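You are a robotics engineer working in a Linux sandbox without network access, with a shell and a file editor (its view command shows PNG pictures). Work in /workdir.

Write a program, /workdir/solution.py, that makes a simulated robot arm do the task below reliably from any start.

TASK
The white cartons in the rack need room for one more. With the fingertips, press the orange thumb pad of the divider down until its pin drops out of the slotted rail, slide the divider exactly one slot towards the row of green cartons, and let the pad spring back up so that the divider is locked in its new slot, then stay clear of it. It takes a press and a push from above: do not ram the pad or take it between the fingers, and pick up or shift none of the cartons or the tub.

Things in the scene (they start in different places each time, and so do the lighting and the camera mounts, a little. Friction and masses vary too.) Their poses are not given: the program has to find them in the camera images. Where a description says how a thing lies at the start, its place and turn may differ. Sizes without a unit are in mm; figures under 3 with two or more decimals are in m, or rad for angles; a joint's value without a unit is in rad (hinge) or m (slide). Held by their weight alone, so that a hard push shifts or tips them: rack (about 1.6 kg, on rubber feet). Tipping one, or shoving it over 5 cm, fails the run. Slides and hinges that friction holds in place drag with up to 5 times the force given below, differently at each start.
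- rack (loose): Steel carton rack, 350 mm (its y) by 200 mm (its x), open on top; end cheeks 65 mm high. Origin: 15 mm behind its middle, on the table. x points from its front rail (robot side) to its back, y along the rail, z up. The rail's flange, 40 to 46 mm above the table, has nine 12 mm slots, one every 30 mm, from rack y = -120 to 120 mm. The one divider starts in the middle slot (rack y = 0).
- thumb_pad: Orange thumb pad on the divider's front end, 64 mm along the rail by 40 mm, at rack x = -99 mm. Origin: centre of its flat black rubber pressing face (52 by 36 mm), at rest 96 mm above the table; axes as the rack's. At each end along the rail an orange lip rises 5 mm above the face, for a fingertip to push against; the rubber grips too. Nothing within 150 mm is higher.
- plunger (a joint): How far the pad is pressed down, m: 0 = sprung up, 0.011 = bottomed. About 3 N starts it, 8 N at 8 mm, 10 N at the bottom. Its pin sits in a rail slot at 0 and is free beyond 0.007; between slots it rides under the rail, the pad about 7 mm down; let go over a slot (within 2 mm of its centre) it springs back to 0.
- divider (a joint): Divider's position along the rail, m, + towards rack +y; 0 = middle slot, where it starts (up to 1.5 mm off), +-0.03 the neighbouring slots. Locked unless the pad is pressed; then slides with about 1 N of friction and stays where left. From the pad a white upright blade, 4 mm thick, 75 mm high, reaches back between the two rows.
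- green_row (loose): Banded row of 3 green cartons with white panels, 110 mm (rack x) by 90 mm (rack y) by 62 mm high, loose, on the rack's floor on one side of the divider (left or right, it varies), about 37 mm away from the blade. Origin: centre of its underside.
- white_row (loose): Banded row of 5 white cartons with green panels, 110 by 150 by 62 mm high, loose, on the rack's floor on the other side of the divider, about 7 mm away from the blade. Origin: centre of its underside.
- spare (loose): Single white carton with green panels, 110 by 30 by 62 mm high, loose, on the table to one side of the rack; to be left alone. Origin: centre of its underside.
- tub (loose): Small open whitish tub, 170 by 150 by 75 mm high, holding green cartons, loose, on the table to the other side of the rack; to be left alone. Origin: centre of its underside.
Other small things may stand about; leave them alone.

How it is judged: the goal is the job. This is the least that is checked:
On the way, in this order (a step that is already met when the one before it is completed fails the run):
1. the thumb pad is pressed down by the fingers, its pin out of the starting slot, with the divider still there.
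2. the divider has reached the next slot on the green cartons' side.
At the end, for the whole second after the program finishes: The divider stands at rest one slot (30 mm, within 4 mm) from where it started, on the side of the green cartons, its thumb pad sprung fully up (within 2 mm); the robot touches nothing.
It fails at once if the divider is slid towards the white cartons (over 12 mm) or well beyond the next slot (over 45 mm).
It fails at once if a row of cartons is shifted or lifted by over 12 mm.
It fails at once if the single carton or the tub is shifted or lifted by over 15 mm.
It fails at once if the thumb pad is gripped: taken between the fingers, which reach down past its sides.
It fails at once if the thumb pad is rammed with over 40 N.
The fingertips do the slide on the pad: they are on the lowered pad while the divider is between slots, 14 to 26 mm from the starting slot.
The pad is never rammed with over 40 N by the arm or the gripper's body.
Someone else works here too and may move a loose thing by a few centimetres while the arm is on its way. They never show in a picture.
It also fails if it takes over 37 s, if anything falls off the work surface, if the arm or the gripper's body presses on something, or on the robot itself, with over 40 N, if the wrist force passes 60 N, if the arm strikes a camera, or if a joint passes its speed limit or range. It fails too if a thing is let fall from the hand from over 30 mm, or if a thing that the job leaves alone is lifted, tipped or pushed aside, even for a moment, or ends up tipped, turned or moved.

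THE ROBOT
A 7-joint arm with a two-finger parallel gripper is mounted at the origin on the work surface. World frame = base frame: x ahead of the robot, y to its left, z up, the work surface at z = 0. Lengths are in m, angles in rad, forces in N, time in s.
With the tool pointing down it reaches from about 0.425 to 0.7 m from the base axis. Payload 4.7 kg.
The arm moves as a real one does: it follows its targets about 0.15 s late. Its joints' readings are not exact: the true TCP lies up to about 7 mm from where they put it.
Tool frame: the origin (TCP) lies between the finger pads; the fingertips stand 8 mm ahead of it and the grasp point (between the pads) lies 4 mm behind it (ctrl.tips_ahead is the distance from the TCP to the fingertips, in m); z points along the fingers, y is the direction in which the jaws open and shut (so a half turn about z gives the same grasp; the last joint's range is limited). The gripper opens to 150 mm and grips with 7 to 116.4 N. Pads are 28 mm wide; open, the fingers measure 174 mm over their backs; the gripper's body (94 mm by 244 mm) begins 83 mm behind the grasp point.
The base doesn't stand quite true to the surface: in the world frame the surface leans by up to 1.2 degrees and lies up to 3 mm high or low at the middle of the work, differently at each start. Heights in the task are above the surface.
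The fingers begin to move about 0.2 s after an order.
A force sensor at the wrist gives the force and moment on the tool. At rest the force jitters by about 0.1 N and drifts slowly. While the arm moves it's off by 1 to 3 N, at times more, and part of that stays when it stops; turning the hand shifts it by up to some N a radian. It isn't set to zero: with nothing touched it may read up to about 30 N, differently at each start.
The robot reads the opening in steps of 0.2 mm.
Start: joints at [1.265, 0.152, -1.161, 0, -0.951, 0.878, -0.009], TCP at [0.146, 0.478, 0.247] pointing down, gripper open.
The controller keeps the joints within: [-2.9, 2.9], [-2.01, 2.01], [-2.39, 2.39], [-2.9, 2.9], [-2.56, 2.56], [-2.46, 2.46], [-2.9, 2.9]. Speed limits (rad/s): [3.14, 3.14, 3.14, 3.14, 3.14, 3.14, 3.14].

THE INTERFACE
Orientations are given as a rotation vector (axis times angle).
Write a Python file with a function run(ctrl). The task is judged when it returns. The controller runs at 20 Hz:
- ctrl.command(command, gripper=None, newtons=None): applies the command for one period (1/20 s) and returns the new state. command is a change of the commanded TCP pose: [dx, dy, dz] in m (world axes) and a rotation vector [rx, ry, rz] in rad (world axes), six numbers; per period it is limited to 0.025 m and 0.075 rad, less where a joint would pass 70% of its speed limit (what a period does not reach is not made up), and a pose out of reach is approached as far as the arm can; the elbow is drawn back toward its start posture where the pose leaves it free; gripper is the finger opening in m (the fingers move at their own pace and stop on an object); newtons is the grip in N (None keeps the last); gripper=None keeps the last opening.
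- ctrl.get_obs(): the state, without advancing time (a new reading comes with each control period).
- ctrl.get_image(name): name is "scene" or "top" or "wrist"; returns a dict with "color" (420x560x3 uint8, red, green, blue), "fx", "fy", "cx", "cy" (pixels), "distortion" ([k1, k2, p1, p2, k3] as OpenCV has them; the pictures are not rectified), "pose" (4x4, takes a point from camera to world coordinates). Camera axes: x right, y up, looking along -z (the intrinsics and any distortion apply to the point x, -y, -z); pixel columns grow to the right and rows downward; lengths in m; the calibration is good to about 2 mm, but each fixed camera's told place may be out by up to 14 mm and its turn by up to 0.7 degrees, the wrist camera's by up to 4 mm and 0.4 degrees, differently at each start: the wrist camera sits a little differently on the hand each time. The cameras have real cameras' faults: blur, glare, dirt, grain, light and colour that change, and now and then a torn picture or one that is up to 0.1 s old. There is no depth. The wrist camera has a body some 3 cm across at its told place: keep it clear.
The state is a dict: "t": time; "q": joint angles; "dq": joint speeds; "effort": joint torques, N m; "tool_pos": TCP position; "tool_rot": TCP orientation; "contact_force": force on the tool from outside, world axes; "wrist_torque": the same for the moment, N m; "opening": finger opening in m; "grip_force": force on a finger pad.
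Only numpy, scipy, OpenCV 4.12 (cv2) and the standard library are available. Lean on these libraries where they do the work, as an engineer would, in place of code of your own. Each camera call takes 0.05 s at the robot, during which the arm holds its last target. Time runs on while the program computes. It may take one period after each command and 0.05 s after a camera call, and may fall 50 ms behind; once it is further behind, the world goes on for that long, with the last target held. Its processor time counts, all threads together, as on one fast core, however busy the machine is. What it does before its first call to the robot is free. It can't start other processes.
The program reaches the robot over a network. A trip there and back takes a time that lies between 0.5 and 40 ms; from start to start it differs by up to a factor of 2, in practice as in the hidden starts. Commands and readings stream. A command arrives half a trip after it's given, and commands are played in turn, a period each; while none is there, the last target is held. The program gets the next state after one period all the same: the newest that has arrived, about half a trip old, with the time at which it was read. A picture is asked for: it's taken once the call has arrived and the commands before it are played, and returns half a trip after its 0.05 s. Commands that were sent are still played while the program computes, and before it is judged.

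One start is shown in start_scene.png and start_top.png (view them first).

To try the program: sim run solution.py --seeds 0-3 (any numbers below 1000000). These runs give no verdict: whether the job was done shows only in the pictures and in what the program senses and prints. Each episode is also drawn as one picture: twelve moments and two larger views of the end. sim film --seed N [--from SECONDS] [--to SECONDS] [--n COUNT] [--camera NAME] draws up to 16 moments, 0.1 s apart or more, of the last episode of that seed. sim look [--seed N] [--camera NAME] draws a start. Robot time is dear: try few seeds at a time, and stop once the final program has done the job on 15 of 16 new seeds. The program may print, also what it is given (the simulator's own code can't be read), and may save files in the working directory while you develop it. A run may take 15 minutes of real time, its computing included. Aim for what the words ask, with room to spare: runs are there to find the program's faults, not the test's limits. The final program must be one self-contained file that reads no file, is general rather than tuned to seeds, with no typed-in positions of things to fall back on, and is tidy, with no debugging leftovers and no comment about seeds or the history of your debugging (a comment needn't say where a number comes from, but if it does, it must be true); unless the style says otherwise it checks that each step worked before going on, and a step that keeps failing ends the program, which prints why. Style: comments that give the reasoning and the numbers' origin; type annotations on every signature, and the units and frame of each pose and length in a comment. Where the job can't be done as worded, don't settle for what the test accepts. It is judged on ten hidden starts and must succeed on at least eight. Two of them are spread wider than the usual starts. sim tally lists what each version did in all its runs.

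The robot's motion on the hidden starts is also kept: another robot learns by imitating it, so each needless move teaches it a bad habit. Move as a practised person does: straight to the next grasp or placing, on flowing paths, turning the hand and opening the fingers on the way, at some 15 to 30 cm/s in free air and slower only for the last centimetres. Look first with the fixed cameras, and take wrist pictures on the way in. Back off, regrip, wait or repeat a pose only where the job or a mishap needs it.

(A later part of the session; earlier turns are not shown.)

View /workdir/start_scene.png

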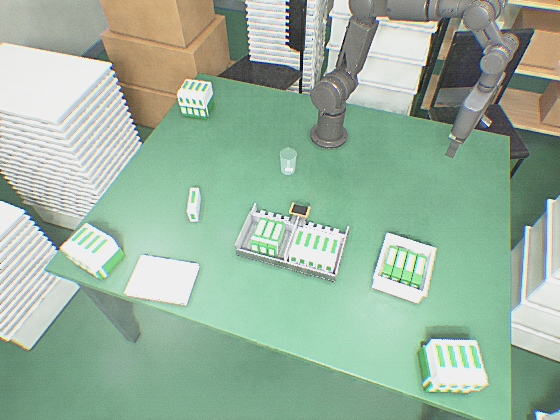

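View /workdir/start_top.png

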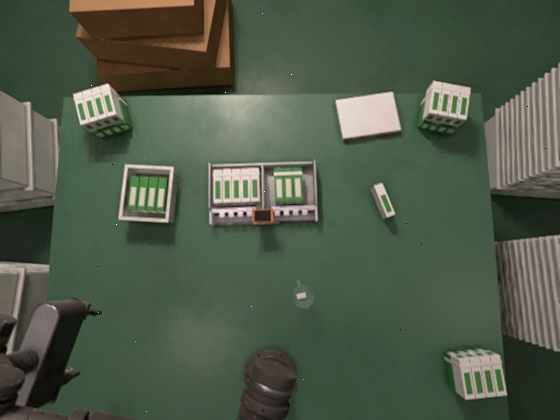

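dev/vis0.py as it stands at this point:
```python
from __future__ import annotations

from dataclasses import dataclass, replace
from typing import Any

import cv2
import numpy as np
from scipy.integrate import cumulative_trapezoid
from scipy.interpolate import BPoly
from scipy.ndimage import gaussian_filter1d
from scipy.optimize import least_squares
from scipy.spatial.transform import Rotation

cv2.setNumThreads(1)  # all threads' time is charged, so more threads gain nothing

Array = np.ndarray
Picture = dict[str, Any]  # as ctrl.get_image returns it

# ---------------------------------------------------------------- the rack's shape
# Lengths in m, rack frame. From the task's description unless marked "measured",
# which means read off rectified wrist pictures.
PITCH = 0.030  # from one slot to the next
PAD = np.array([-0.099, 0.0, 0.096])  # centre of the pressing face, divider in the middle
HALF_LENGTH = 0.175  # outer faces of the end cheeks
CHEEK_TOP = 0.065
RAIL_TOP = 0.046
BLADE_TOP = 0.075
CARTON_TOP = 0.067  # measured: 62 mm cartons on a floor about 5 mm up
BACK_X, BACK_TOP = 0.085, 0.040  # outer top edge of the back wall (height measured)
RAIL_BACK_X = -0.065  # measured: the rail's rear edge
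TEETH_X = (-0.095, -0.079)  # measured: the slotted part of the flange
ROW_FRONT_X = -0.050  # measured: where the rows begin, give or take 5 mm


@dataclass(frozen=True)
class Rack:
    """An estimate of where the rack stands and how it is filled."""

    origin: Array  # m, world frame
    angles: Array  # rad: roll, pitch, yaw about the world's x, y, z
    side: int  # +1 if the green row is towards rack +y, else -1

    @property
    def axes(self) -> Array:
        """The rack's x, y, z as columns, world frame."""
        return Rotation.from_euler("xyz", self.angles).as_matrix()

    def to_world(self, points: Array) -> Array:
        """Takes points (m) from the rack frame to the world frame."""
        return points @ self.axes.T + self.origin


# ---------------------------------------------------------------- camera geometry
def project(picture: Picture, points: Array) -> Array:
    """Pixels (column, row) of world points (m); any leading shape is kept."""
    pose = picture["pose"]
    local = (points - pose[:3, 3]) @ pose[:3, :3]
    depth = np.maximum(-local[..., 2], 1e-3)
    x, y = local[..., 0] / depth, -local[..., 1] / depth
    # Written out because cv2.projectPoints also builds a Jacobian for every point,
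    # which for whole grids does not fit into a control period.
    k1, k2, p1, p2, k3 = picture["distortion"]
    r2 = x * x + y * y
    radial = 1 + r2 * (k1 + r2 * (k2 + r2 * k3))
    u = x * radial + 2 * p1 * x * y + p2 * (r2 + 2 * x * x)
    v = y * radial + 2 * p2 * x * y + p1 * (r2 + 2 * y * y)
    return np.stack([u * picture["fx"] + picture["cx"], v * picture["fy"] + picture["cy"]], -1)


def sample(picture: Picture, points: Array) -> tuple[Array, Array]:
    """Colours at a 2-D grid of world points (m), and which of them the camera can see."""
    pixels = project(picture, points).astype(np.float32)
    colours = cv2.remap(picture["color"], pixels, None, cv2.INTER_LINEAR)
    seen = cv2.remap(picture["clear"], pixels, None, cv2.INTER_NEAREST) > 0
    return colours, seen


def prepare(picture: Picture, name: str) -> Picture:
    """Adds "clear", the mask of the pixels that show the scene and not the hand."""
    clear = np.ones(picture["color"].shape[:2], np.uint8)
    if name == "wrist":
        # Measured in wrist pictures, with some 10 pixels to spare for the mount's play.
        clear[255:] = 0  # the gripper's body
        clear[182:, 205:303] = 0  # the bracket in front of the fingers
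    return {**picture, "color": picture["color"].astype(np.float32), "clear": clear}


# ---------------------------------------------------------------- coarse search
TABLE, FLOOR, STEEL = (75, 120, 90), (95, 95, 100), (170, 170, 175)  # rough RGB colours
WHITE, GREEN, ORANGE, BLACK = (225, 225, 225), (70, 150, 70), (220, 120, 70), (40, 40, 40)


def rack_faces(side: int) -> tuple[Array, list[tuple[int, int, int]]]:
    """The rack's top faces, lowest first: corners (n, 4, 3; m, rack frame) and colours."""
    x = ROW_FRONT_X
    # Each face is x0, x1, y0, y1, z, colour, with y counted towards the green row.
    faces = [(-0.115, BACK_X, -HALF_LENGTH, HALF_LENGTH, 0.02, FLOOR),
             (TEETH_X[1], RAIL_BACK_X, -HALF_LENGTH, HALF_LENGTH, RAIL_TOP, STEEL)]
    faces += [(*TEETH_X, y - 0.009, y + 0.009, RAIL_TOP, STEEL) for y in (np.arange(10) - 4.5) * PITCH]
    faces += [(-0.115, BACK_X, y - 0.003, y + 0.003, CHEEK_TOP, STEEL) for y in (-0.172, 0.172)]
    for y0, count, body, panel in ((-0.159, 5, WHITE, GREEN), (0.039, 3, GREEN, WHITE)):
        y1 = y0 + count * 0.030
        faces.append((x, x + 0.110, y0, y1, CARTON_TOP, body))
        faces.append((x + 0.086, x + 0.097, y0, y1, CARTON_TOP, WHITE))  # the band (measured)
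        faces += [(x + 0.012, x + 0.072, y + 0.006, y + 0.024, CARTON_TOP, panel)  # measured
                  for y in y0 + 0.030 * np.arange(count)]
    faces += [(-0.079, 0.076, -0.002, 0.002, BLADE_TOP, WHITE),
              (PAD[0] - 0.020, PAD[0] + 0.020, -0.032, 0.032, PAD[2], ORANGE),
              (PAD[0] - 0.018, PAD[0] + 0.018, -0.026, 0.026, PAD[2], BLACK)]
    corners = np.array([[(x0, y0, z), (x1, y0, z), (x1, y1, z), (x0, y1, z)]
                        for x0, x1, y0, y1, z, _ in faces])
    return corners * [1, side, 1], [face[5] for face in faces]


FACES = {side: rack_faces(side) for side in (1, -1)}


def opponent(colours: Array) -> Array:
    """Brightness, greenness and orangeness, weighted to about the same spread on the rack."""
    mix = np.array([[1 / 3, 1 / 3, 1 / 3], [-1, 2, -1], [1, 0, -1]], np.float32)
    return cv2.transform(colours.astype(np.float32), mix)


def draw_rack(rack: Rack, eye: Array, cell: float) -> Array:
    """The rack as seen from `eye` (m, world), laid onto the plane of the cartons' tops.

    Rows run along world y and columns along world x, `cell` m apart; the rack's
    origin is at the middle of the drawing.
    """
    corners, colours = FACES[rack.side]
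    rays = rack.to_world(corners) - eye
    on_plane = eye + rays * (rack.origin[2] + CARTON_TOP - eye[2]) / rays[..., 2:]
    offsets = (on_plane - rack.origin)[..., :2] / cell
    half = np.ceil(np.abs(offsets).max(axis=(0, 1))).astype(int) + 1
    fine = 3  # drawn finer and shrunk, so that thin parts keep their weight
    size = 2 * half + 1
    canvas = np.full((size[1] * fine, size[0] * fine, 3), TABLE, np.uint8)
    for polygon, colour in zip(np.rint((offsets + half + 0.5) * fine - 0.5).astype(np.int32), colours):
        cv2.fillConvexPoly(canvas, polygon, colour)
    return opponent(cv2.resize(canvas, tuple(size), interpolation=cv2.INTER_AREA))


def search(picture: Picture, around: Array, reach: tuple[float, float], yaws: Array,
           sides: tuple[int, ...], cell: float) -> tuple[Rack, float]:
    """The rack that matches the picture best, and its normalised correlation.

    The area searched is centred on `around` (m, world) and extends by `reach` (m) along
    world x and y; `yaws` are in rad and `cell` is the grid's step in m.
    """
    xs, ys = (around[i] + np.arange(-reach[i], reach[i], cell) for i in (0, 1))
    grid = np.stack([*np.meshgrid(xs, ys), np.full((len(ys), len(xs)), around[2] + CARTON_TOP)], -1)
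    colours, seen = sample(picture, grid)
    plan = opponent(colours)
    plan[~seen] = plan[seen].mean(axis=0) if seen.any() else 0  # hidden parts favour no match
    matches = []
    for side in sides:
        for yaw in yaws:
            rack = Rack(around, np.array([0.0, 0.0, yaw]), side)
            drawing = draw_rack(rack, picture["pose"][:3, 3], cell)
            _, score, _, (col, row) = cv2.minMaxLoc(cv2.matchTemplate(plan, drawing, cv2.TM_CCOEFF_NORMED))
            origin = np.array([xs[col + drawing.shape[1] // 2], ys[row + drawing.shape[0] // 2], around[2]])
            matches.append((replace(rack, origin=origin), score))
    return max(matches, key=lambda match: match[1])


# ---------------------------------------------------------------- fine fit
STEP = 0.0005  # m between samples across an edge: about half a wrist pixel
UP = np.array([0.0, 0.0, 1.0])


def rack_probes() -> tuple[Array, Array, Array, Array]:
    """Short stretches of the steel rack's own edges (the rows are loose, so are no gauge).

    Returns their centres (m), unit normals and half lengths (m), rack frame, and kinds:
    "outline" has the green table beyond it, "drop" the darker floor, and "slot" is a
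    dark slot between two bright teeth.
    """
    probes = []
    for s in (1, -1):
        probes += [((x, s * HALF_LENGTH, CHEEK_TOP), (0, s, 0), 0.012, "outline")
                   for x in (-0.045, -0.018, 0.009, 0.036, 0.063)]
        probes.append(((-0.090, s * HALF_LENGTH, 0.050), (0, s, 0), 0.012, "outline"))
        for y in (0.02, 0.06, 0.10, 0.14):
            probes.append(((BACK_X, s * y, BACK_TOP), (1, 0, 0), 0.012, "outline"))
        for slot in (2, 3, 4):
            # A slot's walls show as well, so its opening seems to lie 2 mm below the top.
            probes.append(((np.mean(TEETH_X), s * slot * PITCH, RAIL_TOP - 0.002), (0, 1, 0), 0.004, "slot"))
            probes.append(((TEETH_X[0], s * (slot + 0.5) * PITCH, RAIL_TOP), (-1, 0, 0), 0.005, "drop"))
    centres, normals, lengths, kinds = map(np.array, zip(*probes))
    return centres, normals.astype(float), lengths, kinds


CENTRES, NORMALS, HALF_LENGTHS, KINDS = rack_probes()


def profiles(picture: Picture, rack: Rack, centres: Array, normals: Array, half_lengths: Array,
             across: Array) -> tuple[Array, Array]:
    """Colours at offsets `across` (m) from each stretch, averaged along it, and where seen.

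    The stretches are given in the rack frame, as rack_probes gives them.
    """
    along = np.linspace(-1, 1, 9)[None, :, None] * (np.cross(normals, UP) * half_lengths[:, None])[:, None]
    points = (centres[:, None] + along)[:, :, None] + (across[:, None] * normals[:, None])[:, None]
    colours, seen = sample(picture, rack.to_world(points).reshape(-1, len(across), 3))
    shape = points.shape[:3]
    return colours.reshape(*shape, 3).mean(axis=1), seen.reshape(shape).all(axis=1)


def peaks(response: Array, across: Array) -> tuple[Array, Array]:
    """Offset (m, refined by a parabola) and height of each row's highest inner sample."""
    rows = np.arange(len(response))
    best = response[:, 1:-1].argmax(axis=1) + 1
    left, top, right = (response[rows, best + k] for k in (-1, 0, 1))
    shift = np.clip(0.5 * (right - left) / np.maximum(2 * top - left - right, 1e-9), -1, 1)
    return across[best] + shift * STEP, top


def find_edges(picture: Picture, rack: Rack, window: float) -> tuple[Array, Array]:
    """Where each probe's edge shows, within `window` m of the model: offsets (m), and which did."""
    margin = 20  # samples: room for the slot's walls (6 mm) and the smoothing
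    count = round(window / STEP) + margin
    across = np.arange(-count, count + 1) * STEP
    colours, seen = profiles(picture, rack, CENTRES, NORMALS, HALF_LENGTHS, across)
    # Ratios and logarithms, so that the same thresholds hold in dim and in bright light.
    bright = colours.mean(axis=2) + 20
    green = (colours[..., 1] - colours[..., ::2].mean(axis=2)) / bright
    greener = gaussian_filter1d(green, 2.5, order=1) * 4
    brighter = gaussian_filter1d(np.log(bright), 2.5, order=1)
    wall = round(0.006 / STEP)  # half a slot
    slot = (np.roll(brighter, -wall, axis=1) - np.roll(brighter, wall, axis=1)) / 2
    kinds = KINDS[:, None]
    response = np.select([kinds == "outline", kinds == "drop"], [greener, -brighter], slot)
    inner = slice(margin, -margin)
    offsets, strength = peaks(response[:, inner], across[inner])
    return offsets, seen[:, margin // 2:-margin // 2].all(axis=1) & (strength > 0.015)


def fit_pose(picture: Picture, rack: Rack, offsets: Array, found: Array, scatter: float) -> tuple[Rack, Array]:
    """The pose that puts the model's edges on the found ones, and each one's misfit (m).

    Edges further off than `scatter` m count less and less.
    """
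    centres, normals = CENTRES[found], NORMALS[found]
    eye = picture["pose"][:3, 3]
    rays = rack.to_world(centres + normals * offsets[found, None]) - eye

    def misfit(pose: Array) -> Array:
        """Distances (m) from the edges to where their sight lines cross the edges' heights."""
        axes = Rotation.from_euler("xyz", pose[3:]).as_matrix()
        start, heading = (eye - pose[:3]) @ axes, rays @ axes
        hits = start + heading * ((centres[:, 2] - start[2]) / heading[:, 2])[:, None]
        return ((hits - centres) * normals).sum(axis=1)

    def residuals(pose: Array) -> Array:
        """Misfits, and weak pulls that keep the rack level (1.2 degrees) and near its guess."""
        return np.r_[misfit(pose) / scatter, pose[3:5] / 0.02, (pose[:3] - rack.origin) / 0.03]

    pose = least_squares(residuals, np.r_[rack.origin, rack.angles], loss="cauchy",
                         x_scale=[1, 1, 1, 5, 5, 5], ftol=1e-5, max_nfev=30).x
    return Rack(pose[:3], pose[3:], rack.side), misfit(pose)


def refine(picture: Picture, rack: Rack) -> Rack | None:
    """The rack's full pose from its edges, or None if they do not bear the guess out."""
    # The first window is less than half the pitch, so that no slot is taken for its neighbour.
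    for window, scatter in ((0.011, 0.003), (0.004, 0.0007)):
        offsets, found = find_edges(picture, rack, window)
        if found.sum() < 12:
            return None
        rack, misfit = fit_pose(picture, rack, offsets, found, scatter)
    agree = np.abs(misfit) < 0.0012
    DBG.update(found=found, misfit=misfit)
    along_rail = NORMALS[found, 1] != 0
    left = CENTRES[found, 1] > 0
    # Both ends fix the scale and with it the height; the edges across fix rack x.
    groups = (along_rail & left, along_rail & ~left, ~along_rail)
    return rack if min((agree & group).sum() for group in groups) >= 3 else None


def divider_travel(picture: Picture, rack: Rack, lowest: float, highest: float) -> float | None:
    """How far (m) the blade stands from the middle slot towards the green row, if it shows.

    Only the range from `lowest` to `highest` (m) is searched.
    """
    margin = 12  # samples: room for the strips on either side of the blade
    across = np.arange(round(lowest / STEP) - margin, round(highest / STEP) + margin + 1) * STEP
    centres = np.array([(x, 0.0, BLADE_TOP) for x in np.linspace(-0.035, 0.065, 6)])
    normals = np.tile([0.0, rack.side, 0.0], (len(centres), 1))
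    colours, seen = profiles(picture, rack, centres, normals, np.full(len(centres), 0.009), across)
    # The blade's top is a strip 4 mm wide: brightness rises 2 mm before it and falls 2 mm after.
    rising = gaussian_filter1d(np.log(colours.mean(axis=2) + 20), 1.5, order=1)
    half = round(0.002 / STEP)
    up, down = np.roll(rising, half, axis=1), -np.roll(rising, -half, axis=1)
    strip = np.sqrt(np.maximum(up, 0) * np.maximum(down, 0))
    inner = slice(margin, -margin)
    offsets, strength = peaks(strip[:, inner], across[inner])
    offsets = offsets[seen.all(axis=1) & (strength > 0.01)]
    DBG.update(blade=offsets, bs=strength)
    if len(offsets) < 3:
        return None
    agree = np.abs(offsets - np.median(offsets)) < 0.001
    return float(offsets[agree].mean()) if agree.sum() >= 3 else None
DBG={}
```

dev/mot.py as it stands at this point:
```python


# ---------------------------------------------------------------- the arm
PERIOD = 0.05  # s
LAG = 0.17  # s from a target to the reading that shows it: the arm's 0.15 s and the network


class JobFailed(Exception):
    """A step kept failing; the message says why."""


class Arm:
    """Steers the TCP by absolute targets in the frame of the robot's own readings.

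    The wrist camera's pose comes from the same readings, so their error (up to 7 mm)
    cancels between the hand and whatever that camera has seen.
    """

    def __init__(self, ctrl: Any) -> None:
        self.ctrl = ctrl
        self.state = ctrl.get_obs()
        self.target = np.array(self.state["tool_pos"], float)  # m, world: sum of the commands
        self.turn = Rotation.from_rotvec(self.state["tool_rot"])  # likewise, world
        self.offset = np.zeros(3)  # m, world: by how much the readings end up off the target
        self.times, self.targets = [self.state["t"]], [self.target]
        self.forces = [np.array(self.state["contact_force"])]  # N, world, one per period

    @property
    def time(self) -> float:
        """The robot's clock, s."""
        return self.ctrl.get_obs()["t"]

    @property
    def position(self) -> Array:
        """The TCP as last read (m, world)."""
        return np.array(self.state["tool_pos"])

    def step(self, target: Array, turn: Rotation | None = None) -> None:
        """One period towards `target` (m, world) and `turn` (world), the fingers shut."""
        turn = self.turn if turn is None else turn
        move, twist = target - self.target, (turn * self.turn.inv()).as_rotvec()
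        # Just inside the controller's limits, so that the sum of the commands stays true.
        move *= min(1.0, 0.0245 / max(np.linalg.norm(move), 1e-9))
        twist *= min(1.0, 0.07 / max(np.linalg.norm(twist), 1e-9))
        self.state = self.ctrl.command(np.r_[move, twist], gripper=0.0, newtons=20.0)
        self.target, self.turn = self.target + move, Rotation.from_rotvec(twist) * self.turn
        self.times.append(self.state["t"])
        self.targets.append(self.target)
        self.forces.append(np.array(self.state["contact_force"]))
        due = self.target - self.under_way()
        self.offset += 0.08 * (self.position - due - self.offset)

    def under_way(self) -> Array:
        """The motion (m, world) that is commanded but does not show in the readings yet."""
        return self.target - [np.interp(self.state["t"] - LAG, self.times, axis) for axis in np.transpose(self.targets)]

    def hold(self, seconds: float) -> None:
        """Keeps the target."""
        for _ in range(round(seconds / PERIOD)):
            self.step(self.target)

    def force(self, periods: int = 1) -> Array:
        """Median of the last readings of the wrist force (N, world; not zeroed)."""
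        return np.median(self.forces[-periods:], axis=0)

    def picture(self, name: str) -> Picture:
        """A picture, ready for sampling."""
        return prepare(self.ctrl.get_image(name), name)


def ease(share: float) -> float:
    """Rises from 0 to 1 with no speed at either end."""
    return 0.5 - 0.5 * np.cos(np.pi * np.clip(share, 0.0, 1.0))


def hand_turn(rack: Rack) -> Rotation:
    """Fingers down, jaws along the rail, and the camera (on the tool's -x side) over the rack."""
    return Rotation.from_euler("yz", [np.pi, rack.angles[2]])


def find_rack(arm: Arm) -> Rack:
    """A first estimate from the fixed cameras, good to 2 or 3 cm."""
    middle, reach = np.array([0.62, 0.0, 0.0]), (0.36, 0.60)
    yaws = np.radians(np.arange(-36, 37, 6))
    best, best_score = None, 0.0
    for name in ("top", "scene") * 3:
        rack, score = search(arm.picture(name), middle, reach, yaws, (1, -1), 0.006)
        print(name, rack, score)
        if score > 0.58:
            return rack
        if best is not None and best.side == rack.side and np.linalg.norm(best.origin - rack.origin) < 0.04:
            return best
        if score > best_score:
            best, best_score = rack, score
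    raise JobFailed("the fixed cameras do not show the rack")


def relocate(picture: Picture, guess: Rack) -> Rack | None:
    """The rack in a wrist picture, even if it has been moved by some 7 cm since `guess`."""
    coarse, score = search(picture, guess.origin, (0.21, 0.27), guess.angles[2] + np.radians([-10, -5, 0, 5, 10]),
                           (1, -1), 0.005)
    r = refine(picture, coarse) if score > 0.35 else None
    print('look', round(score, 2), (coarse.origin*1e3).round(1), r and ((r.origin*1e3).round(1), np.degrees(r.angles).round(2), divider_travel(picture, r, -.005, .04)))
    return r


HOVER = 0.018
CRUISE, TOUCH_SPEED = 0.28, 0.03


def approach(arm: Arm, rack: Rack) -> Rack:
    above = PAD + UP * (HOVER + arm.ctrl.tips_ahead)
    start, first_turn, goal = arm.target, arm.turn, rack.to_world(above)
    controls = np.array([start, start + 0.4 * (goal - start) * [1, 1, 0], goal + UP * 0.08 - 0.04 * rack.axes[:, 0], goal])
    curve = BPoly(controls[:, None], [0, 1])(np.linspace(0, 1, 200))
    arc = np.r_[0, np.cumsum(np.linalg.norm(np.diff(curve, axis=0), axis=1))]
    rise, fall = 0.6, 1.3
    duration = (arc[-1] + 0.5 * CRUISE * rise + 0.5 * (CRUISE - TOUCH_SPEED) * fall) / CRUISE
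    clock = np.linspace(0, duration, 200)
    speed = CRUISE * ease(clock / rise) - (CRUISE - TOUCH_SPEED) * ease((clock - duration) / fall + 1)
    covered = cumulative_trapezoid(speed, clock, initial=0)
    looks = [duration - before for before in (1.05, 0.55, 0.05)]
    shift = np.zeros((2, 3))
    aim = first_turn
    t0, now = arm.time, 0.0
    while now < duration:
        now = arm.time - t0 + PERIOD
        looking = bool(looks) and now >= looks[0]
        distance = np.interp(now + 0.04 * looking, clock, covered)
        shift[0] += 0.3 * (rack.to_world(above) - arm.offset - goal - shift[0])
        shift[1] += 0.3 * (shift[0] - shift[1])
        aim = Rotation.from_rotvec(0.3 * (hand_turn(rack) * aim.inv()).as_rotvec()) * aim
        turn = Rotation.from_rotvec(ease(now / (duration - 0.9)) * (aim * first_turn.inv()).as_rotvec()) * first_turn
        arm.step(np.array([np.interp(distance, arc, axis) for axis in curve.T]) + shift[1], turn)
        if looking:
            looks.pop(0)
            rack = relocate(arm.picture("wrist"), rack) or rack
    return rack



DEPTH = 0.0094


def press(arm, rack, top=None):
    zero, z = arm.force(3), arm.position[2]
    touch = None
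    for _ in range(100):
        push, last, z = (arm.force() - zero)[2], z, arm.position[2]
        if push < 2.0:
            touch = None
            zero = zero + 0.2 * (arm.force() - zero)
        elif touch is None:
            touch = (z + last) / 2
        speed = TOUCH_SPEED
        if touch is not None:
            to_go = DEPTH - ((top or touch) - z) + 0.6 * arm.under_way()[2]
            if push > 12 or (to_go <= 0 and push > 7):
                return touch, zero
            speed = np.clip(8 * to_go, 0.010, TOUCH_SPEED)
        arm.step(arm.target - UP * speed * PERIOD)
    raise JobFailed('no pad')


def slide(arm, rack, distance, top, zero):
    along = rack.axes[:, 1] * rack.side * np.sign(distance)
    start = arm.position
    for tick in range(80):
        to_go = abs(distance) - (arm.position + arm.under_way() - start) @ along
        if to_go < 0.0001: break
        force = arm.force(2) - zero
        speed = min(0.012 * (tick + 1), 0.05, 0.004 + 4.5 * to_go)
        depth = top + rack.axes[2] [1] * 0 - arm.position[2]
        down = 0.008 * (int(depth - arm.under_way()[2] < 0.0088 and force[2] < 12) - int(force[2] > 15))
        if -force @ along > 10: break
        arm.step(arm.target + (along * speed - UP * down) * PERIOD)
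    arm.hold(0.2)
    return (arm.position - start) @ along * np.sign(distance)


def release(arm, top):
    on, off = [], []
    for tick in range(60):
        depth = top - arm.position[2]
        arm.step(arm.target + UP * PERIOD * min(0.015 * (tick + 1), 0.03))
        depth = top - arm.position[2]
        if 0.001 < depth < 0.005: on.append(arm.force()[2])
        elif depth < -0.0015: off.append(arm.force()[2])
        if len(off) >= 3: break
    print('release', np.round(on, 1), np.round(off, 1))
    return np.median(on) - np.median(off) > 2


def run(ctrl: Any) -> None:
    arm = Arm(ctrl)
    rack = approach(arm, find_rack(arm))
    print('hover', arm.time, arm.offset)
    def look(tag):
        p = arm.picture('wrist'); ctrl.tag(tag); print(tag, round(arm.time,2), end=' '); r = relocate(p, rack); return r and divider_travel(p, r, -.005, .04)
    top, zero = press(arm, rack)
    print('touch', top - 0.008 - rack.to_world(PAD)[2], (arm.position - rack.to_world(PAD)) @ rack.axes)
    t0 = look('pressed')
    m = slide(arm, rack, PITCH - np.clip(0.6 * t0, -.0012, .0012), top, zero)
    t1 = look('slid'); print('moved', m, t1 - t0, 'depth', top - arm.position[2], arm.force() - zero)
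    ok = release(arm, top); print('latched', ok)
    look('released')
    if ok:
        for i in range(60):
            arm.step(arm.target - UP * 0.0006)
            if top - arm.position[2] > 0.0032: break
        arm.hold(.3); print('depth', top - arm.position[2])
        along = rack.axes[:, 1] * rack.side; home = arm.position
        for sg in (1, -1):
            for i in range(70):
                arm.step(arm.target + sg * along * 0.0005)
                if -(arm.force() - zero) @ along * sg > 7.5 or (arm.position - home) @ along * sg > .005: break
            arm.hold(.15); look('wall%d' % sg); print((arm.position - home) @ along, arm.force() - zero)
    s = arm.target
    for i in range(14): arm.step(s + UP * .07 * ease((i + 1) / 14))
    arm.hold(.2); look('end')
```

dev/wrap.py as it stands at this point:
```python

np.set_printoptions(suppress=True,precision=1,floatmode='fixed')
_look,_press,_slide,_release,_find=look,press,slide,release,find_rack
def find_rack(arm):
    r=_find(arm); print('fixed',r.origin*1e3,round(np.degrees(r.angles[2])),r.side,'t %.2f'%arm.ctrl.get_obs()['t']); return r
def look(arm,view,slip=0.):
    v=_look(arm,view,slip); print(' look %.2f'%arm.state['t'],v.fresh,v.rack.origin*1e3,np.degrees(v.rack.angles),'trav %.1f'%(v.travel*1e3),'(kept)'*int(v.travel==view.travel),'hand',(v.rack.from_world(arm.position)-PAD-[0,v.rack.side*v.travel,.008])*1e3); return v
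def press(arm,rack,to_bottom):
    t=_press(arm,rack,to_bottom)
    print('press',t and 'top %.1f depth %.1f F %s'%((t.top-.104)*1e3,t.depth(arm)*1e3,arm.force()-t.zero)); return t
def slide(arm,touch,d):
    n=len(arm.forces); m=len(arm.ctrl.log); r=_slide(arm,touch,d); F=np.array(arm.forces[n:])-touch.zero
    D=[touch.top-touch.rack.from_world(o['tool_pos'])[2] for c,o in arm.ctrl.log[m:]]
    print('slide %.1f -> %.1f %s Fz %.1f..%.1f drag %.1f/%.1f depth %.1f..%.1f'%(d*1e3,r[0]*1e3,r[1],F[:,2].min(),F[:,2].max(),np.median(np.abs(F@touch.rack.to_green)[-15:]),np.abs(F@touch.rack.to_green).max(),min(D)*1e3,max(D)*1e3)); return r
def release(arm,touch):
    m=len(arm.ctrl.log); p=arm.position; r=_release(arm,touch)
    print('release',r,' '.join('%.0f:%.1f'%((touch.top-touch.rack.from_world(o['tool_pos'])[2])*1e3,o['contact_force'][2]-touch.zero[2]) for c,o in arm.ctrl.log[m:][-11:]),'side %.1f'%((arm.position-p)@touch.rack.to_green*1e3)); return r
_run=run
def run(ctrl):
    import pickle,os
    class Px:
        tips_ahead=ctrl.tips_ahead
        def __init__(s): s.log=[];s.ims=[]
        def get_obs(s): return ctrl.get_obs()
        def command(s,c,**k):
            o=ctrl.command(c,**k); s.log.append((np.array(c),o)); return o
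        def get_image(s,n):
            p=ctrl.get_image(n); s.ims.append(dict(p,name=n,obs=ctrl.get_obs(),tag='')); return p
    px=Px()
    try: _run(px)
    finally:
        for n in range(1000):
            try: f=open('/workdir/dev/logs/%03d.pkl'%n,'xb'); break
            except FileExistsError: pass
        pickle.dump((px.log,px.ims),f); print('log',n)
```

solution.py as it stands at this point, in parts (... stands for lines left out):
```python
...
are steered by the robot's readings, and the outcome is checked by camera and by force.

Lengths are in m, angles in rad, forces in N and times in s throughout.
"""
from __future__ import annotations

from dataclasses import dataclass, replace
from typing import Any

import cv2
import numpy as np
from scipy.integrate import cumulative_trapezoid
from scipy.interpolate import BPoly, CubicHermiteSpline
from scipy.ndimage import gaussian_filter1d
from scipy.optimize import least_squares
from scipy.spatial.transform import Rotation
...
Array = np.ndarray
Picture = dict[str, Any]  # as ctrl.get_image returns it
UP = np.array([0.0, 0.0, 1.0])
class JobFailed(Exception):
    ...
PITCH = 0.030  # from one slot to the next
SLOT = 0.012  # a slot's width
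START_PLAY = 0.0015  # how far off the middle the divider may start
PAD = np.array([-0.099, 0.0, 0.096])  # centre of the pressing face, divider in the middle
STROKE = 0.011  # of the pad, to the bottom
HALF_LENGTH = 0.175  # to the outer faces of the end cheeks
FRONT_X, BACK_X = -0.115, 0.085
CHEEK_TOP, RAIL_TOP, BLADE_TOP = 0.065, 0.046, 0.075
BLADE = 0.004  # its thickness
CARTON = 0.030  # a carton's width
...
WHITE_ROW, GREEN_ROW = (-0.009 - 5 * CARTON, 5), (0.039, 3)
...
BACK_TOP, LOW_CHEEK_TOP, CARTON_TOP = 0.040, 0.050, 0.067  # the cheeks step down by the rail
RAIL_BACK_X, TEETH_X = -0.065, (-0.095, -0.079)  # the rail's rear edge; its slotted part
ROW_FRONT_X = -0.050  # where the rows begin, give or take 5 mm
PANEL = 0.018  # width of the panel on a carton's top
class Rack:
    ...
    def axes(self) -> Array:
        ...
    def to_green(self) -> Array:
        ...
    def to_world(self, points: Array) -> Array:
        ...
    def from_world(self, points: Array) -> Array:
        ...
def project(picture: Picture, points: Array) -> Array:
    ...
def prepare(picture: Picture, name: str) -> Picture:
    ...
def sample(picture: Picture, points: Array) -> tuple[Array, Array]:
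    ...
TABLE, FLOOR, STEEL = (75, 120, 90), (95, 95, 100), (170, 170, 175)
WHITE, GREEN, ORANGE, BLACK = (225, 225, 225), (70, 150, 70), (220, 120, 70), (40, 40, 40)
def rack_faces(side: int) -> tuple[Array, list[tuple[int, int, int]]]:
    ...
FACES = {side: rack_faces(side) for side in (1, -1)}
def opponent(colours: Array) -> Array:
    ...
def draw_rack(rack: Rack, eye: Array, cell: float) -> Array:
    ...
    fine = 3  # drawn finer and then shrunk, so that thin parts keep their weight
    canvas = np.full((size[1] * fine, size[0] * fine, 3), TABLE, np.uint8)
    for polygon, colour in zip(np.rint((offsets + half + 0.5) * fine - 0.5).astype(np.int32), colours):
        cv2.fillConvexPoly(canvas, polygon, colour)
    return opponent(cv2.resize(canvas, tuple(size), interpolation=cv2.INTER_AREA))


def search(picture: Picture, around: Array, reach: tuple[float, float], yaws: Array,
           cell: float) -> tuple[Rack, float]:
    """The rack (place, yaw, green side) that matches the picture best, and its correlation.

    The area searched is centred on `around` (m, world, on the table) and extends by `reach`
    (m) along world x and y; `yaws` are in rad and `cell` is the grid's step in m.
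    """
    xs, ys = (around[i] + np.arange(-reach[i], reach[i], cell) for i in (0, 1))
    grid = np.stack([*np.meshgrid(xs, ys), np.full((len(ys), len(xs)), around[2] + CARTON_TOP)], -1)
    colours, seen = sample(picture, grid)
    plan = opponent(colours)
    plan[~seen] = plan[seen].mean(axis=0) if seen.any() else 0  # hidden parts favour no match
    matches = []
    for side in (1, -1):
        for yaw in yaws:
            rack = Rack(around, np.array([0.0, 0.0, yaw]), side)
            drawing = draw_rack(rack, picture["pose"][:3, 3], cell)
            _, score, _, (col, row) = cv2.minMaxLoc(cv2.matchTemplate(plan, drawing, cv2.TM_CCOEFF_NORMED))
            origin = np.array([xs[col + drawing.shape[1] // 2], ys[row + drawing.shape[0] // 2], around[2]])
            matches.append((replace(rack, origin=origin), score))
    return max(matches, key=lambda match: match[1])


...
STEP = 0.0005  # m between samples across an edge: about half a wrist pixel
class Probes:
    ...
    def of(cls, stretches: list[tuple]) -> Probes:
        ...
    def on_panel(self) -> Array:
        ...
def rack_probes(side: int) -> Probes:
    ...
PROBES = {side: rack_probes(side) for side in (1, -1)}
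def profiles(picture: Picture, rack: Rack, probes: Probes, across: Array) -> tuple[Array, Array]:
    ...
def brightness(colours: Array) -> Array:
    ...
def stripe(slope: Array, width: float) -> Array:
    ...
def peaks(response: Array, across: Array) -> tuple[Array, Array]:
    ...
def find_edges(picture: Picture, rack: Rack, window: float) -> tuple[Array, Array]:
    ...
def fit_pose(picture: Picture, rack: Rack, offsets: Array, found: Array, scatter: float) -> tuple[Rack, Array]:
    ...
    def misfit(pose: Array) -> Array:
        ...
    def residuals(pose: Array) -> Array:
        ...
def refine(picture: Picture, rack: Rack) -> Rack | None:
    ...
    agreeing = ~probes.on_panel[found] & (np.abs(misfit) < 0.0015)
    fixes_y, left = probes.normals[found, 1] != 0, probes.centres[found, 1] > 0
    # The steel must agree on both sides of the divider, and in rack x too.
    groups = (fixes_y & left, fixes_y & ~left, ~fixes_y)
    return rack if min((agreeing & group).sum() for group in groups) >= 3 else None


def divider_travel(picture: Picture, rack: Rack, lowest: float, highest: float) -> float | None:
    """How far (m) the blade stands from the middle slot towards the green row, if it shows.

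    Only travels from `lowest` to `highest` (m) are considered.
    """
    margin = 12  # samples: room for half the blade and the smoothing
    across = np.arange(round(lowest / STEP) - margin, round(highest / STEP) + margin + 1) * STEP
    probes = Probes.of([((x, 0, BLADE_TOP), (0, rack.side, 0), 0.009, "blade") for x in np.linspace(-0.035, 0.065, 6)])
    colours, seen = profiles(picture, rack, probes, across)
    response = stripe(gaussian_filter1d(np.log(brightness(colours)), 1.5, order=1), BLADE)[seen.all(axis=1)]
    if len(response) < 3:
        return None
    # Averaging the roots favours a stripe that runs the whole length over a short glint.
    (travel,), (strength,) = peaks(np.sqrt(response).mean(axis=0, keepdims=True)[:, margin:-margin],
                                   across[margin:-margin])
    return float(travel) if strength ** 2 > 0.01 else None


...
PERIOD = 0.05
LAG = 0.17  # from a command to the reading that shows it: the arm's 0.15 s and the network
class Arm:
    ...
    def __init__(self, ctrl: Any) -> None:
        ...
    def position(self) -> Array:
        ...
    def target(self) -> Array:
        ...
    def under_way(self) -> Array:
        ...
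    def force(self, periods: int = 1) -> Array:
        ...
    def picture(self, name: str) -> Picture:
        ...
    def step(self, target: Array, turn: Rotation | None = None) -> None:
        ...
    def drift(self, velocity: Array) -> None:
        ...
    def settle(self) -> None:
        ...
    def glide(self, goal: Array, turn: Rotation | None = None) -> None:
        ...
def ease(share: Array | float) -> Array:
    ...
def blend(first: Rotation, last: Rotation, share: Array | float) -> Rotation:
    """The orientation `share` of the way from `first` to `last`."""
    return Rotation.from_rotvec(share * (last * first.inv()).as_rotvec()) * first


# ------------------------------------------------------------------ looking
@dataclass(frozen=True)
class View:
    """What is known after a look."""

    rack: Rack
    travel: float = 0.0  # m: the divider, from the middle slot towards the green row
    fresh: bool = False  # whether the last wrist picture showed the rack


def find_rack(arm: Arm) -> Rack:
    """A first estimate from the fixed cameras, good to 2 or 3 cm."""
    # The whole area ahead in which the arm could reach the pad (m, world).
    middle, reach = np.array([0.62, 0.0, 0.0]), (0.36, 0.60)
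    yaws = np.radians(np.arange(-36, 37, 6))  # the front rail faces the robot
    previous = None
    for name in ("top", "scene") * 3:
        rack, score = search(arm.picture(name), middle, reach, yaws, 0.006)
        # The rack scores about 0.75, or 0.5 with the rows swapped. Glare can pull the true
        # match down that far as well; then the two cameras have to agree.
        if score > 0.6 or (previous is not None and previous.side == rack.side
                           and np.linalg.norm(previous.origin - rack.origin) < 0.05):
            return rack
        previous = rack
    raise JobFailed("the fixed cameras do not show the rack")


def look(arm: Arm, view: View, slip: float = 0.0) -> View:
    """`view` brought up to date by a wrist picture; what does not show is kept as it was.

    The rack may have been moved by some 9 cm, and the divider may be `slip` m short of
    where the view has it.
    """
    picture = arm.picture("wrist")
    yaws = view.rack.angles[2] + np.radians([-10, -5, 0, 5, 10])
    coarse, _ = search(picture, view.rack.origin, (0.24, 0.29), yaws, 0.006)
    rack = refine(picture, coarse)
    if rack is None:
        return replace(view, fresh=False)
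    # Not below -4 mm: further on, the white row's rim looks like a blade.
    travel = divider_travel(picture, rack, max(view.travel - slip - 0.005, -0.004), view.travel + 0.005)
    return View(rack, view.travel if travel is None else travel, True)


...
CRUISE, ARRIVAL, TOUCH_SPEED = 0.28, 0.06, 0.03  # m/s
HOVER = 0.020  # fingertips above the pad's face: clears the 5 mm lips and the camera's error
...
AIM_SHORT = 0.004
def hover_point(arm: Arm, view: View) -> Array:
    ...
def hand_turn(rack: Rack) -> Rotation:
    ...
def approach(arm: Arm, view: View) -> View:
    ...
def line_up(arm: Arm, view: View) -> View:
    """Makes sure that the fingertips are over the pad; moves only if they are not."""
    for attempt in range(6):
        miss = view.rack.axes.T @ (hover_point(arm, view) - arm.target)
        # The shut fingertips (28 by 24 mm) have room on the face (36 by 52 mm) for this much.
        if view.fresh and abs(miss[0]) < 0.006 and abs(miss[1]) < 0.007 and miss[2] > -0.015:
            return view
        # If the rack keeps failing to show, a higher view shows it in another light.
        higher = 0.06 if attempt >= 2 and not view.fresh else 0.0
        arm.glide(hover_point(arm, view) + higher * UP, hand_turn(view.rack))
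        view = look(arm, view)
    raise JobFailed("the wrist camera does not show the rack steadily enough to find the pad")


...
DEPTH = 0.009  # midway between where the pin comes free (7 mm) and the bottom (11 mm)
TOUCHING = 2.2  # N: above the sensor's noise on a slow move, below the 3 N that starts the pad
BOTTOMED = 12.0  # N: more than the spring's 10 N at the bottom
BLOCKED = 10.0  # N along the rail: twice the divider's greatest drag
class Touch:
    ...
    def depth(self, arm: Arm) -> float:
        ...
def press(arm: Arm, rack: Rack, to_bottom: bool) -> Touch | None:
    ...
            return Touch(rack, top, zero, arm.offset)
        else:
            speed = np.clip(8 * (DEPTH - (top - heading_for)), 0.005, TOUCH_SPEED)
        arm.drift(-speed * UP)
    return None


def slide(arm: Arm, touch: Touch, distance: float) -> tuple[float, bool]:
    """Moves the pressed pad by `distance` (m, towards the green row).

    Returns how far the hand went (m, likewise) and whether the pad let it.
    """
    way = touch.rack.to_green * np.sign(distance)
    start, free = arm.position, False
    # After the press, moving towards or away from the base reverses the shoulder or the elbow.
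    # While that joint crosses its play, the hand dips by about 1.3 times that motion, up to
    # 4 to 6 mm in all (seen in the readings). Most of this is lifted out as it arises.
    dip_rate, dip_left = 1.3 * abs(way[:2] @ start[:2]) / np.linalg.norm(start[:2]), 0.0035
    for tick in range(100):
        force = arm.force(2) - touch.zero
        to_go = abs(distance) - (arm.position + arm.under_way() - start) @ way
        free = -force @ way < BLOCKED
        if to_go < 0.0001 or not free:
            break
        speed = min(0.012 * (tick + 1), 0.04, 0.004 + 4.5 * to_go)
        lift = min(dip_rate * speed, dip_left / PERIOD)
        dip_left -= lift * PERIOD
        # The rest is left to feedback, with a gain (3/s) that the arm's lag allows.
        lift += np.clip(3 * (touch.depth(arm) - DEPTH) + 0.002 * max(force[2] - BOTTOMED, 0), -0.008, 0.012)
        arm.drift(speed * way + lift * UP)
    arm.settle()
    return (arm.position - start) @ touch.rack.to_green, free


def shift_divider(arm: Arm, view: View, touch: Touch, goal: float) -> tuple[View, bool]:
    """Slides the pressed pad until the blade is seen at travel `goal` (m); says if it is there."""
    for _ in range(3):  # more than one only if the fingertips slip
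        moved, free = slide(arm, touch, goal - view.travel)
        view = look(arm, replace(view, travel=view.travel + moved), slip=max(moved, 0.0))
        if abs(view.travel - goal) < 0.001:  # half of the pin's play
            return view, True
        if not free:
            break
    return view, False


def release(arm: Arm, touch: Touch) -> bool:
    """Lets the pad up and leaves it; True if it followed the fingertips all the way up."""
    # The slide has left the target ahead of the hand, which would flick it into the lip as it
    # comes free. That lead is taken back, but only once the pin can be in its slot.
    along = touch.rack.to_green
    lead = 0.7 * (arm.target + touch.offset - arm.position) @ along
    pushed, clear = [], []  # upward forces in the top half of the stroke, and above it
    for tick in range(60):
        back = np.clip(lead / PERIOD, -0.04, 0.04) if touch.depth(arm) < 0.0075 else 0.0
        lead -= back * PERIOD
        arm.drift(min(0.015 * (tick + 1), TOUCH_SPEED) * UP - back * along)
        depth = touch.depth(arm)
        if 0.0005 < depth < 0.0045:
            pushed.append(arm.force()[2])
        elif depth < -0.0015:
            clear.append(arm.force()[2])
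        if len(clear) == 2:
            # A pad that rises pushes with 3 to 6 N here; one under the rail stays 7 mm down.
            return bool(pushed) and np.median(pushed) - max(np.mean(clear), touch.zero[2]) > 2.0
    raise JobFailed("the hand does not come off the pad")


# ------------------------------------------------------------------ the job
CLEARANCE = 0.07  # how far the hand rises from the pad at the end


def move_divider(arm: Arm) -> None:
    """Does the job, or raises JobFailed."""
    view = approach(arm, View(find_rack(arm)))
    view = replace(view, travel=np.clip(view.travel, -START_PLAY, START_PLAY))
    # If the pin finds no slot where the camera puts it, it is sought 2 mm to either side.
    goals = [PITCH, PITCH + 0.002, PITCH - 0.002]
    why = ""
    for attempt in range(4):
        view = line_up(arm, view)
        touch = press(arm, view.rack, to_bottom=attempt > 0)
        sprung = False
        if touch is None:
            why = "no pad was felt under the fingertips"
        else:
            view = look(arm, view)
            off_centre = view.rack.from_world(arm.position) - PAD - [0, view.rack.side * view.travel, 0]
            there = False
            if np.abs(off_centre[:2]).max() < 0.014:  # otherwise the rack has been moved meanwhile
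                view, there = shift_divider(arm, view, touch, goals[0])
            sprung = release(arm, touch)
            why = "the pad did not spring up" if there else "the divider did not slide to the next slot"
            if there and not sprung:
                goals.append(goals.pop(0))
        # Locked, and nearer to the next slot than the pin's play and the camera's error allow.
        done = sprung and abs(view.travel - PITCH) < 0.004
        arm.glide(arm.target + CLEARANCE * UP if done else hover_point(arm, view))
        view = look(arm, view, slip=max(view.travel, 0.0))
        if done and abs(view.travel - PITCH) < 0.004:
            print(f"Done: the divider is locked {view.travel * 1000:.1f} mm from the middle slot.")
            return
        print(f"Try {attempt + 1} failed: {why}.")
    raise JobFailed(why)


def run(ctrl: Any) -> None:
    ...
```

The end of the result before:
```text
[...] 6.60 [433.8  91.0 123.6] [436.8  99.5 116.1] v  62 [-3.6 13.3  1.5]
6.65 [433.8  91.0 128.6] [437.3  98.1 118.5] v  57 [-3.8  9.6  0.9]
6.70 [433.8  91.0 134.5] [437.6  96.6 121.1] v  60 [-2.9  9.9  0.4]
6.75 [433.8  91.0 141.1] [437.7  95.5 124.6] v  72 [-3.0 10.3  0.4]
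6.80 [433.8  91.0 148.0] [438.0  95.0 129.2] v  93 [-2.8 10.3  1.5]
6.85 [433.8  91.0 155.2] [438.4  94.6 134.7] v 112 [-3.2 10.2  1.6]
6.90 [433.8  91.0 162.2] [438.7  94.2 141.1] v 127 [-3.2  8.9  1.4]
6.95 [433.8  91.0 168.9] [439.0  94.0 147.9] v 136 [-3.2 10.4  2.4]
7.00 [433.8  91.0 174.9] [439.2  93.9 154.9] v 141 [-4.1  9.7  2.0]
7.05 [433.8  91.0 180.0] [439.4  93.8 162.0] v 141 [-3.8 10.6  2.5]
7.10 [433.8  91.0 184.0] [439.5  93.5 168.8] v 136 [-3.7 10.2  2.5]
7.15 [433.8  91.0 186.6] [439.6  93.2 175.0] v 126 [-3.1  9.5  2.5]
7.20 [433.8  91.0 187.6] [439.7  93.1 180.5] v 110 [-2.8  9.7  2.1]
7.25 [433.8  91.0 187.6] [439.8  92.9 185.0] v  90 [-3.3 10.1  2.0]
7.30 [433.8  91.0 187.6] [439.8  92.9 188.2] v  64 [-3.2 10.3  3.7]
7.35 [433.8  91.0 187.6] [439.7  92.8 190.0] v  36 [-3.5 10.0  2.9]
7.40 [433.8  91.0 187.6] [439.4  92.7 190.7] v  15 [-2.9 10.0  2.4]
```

```bash
cd /workdir; python3 - <<'E'
s=open('solution.py').read()
def rep(a,b):
    global s
    assert s.count(a)==1,a
    s=s.replace(a,b)
rep('''yaws: Array,
           cell: float) -> tuple[Rack, float]:''','''yaws: Array,
           sides: tuple[int, ...], cell: float) -> tuple[Rack, float]:''')
rep("    for side in (1, -1):\n        for yaw","    for side in sides:\n        for yaw")
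rep("middle, reach, yaws, 0.006)","middle, reach, yaws, (1, -1), 0.006)")
rep('''rack: Rack, lowest: float, highest: float) -> float | None:''','''rack: Rack, expected: float, slip: float) -> float | None:''')
rep('''    Only travels from `lowest` to `highest` (m) are considered.
    """
''','''    It is sought within 5 mm of `expected` (m), and up to `slip` m short of that.
    """
    # Not below -4 mm: further on, the white row's rim looks like a blade.
    lowest, highest = max(expected - slip - 0.005, -0.004), max(expected, 0.0) + 0.005
''')
rep('''    (travel,), (strength,) = peaks(np.sqrt(response).mean(axis=0, keepdims=True)[:, margin:-margin],
                                   across[margin:-margin])
    return float(travel) if strength ** 2 > 0.01 else None''','''    response = np.sqrt(response).mean(axis=0, keepdims=True) ** 2
    # A slip is believed only on twice the evidence, since making up for it means sliding on.
    response[:, across < expected - 0.005] /= 2
    (travel,), (strength,) = peaks(response[:, margin:-margin], across[margin:-margin])
    return float(travel) if strength > 0.01 else None''')
rep('''    fresh: bool = False  # whether the last wrist picture showed the rack
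''','''    fresh: bool = False  # whether the last wrist picture showed the rack
    side_sure: bool = False  # whether two looks in a row had the green row on the same side
''')
rep('''    coarse, _ = search(picture, view.rack.origin, (0.24, 0.29), yaws, 0.006)''','''    sides = (view.rack.side,) if view.side_sure else (1, -1)
    coarse, _ = search(picture, view.rack.origin, (0.24, 0.29), yaws, sides, 0.006)''')
rep('''    # Not below -4 mm: further on, the white row's rim looks like a blade.
    travel = divider_travel(picture, rack, max(view.travel - slip - 0.005, -0.004), view.travel + 0.005)
    return View(rack, view.travel if travel is None else travel, True)''','''    travel = divider_travel(picture, rack, view.travel, slip)
    return View(rack, view.travel if travel is None else travel, True, rack.side == view.rack.side)''')
rep("if view.fresh and abs(miss[0])","if view.fresh and view.side_sure and abs(miss[0])")
rep('''        if view.fresh and view.side_sure and abs(miss[0]) < 0.006 and abs(miss[1]) < 0.007 and miss[2] > -0.015:
''','''        over_pad = abs(miss[0]) < 0.006 and abs(miss[1]) < 0.007 and miss[2] > -0.015
        if over_pad and view.fresh and view.side_sure:
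''')
rep('''        # The shut fingertips (28 by 24 mm) have room on the face (36 by 52 mm) for this much.
''','''        # This keeps the shut fingertips (28 by 24 mm) on the face (36 by 52 mm), off the lips.
''')
rep('''def slide(arm: Arm, touch: Touch, distance: float) -> tuple[float, bool]:
    """Moves the pressed pad by `distance` (m, towards the green row).
''','''def slide(arm: Arm, touch: Touch, distance: float, just_pressed: bool) -> tuple[float, bool]:
    """Moves the pressed pad by `distance` (m, towards the green row), holding its depth.
''')
rep('''    dip_rate, dip_left = 1.3 * abs(way[:2] @ start[:2]) / np.linalg.norm(start[:2]), 0.0035
''','''    dip_rate = 1.3 * abs(way[:2] @ start[:2]) / np.linalg.norm(start[:2])
    dip_left = 0.0035 if just_pressed else 0.0
''')
rep('''    for _ in range(3):  # more than one only if the fingertips slip
        moved, free = slide(arm, touch, goal - view.travel)''','''    for stroke in range(3):  # more than one only if the fingertips slip
        moved, free = slide(arm, touch, goal - view.travel, just_pressed=stroke == 0)''')
rep("< 0.001:  # half of the pin's play","< 0.0012:  # the pin's 2 mm, less room for the camera's error")
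rep('''        if len(clear) == 2:
''','''        if len(clear) == 2:
            arm.offset = touch.offset  # what was learnt under load does not hold in free air
''')
a=s.index("def move_divider"); b=s.index("def run(")
s=s[:a]+'''def work_pad(arm: Arm, view: View, goal: float, to_bottom: bool) -> tuple[View, str | None]:
    """Presses, slides to travel `goal` (m) and lets go; returns what went wrong, if anything."""
    touch = press(arm, view.rack, to_bottom)
    if touch is None:
        return view, "no pad was felt under the fingertips"
    view = look(arm, view)  # while the press settles
    off_centre = view.rack.from_world(arm.position) - PAD - [0, view.rack.side * view.travel, 0]
    if np.abs(off_centre[:2]).max() > 0.014:  # the fingertips would be on a lip or the edge
        release(arm, touch)
        return view, "the rack was moved as the hand came down"
    view = shift_divider(arm, view, touch, goal)
    sprung = release(arm, touch)
    if not at_next_slot(view):
        return view, "the divider did not slide to the next slot"
    return view, None if sprung else NOT_LOCKED


def at_next_slot(view: View) -> bool:
    """Whether the blade is there, to within the pin's play and the camera's error."""
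    return abs(view.travel - PITCH) < 0.004


def move_divider(arm: Arm) -> None:
    """Does the job, or raises JobFailed."""
    view = approach(arm, View(find_rack(arm)))
    view = replace(view, travel=np.clip(view.travel, -START_PLAY, START_PLAY))
    # If the pin finds no slot where the camera puts it, it is sought 2 mm to either side.
    goals = cycle([PITCH, PITCH + 0.002, PITCH - 0.002])
    goal = next(goals)
    for attempt in range(4):
        view, fault = work_pad(arm, line_up(arm, view), goal, to_bottom=attempt > 0)
        arm.glide(hover_point(arm, view) if fault else arm.target + CLEARANCE * UP)
        view = look(arm, view, slip=max(view.travel, 0.0))
        if not fault and at_next_slot(view):
            print(f"Done: the divider is locked, {view.travel * 1000:.1f} mm from the middle slot.")
            return
        print(f"Try {attempt + 1}: {fault or 'the divider is not seen at the next slot'}.")
        if fault == NOT_LOCKED:
            goal = next(goals)
    raise JobFailed("four tries did not lock the divider in the next slot")


'''+s[b:]
rep("CLEARANCE = 0.07  # how far the hand rises from the pad at the end\n","CLEARANCE = 0.07  # m that the hand rises from the pad at the end\nNOT_LOCKED = \"the pad did not spring up\"\n")
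rep("from typing import Any","from itertools import cycle\nfrom typing import Any")
rep('''goal: float) -> tuple[View, bool]:
    """Slides the pressed pad until the blade is seen at travel `goal` (m); says if it is there."""''','''goal: float) -> View:
    """Slides the pressed pad until the blade is seen at travel `goal` (m), or will not go on."""''')
rep('''        if abs(view.travel - goal) < 0.0012:  # the pin's 2 mm, less room for the camera's error
            return view, True
        if not free:
            break
    return view, False''','''        # The pin's 2 mm of play, less some room for the camera's error.
        if abs(view.travel - goal) < 0.0012 or not free:
            break
    return view''')
open('solution.py','w').write(s)
E
sed -i 's/def slide(arm,touch,d):/def slide(arm,touch,d,just_pressed):/; s/_slide(arm,touch,d)/_slide(arm,touch,d,just_pressed)/' dev/wrap.py
cat > dev/t8.py <<'E'
import sys,pickle,numpy as np
sys.path.insert(0,'/workdir'); import solution as S
from scipy.signal import find_peaks
pk=S.peaks; last={}
def spy(r,a): last['r']=r; last['a']=a; return pk(r,a)
S.peaks=spy
class A:
    def picture(s,n): s.i+=1; return S.prepare(s.ims[s.i-1],n)
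for n in sys.argv[1:]:
    a=A();a.i=0;log,a.ims=pickle.load(open('/workdir/dev/logs/%03d.pkl'%int(n),'rb')); r=S.find_rack(a); out=[]
    for im in a.ims[a.i:][:6]:
        p=S.prepare(im,'wrist'); y=r.angles[2]+np.radians([-10,-5,0,5,10])
        (c,s),(c2,s2)=[S.search(p,r.origin,(.24,.29),y,(k,),.006) for k in (r.side,-r.side)]
        f=S.refine(p,c)
        if not f: out.append('NONE'); continue
        r=f; S.divider_travel(p,f,0.0,0); 
        pr=S.Probes; 
        t=S.divider_travel(p,f,0.033,0.04); R=last['r'][0].copy(); R[last['a']<0.028]*=2
        i,_=find_peaks(R,distance=10); i=i[np.argsort(-R[i])][:2]
        out.append('%.2f/%.2f '%(s,s2)+' '.join('%.0f:%.0f'%(last['a'][k]*1e3,R[k]*1e3) for k in i))
    print(n,' | '.join(out))
E
python3 dev/t8.py 1 2 3 4 7 9 10 11 12
```

```text
1 0.69/0.33 -1:9 26:0 | 0.64/0.25 -2:88 35:6 | 0.61/0.24 -2:102 36:12 | 0.62/0.24 -2:105 36:11 | 0.62/0.27 30:117 16:1 | 0.62/0.26 30:110 16:0
2 0.73/0.34 2:12 34:1 | 0.54/0.27 1:55 36:1 | 0.47/0.29 1:86 34:3 | 0.45/0.30 1:88 15:2 | 0.43/0.27 31:99 38:6 | 0.43/0.26 31:106 4:3
3 0.75/0.34 1:13 26:1 | 0.53/0.25 -1:64 34:1 | 0.50/0.27 -0:109 34:3 | 0.54/0.28 -1:90 32:4 | 0.54/0.27 30:121 38:11 | 0.54/0.27 31:72 7:2
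4 0.60/0.39 2:14 24:2 | 0.62/0.40 0:16 8:1 | 0.62/0.35 0:24 34:4 | 0.63/0.35 0:39 33:3 | 0.64/0.37 30:122 36:7 | 0.65/0.38 30:127 5:4
7 0.72/0.37 13:0 | 0.61/0.33 -1:62 38:11 | 0.55/0.28 -0:74 35:5 | 0.53/0.25 -0:62 34:5
9 0.67/0.30 -0:35 12:1 | 0.60/0.33 -1:64 34:4 | 0.61/0.32 -1:76 33:4 | 0.59/0.32 30:82 21:3 | 0.62/0.34 32:82 3:3
10 0.64/0.32 0:29 19:0 | 0.50/0.26 -0:104 34:2 | 0.53/0.28 -0:112 32:5 | 0.54/0.27 30:124 37:11 | 0.55/0.29 30:112 4:4
11 0.66/0.35 -1:25 24:1 | 0.62/0.30 -1:31 35:5 | 0.57/0.26 -1:38 33:4 | 0.61/0.28 30:57 38:38 | 0.66/0.33 30:41 2:2
12 0.68/0.37 0:14 8:1 | 0.63/0.32 -0:72 36:6 | 0.67/0.33 -0:81 10:5 | 0.67/0.32 30:97 7:3 | 0.65/0.30 30:66 6:4
```

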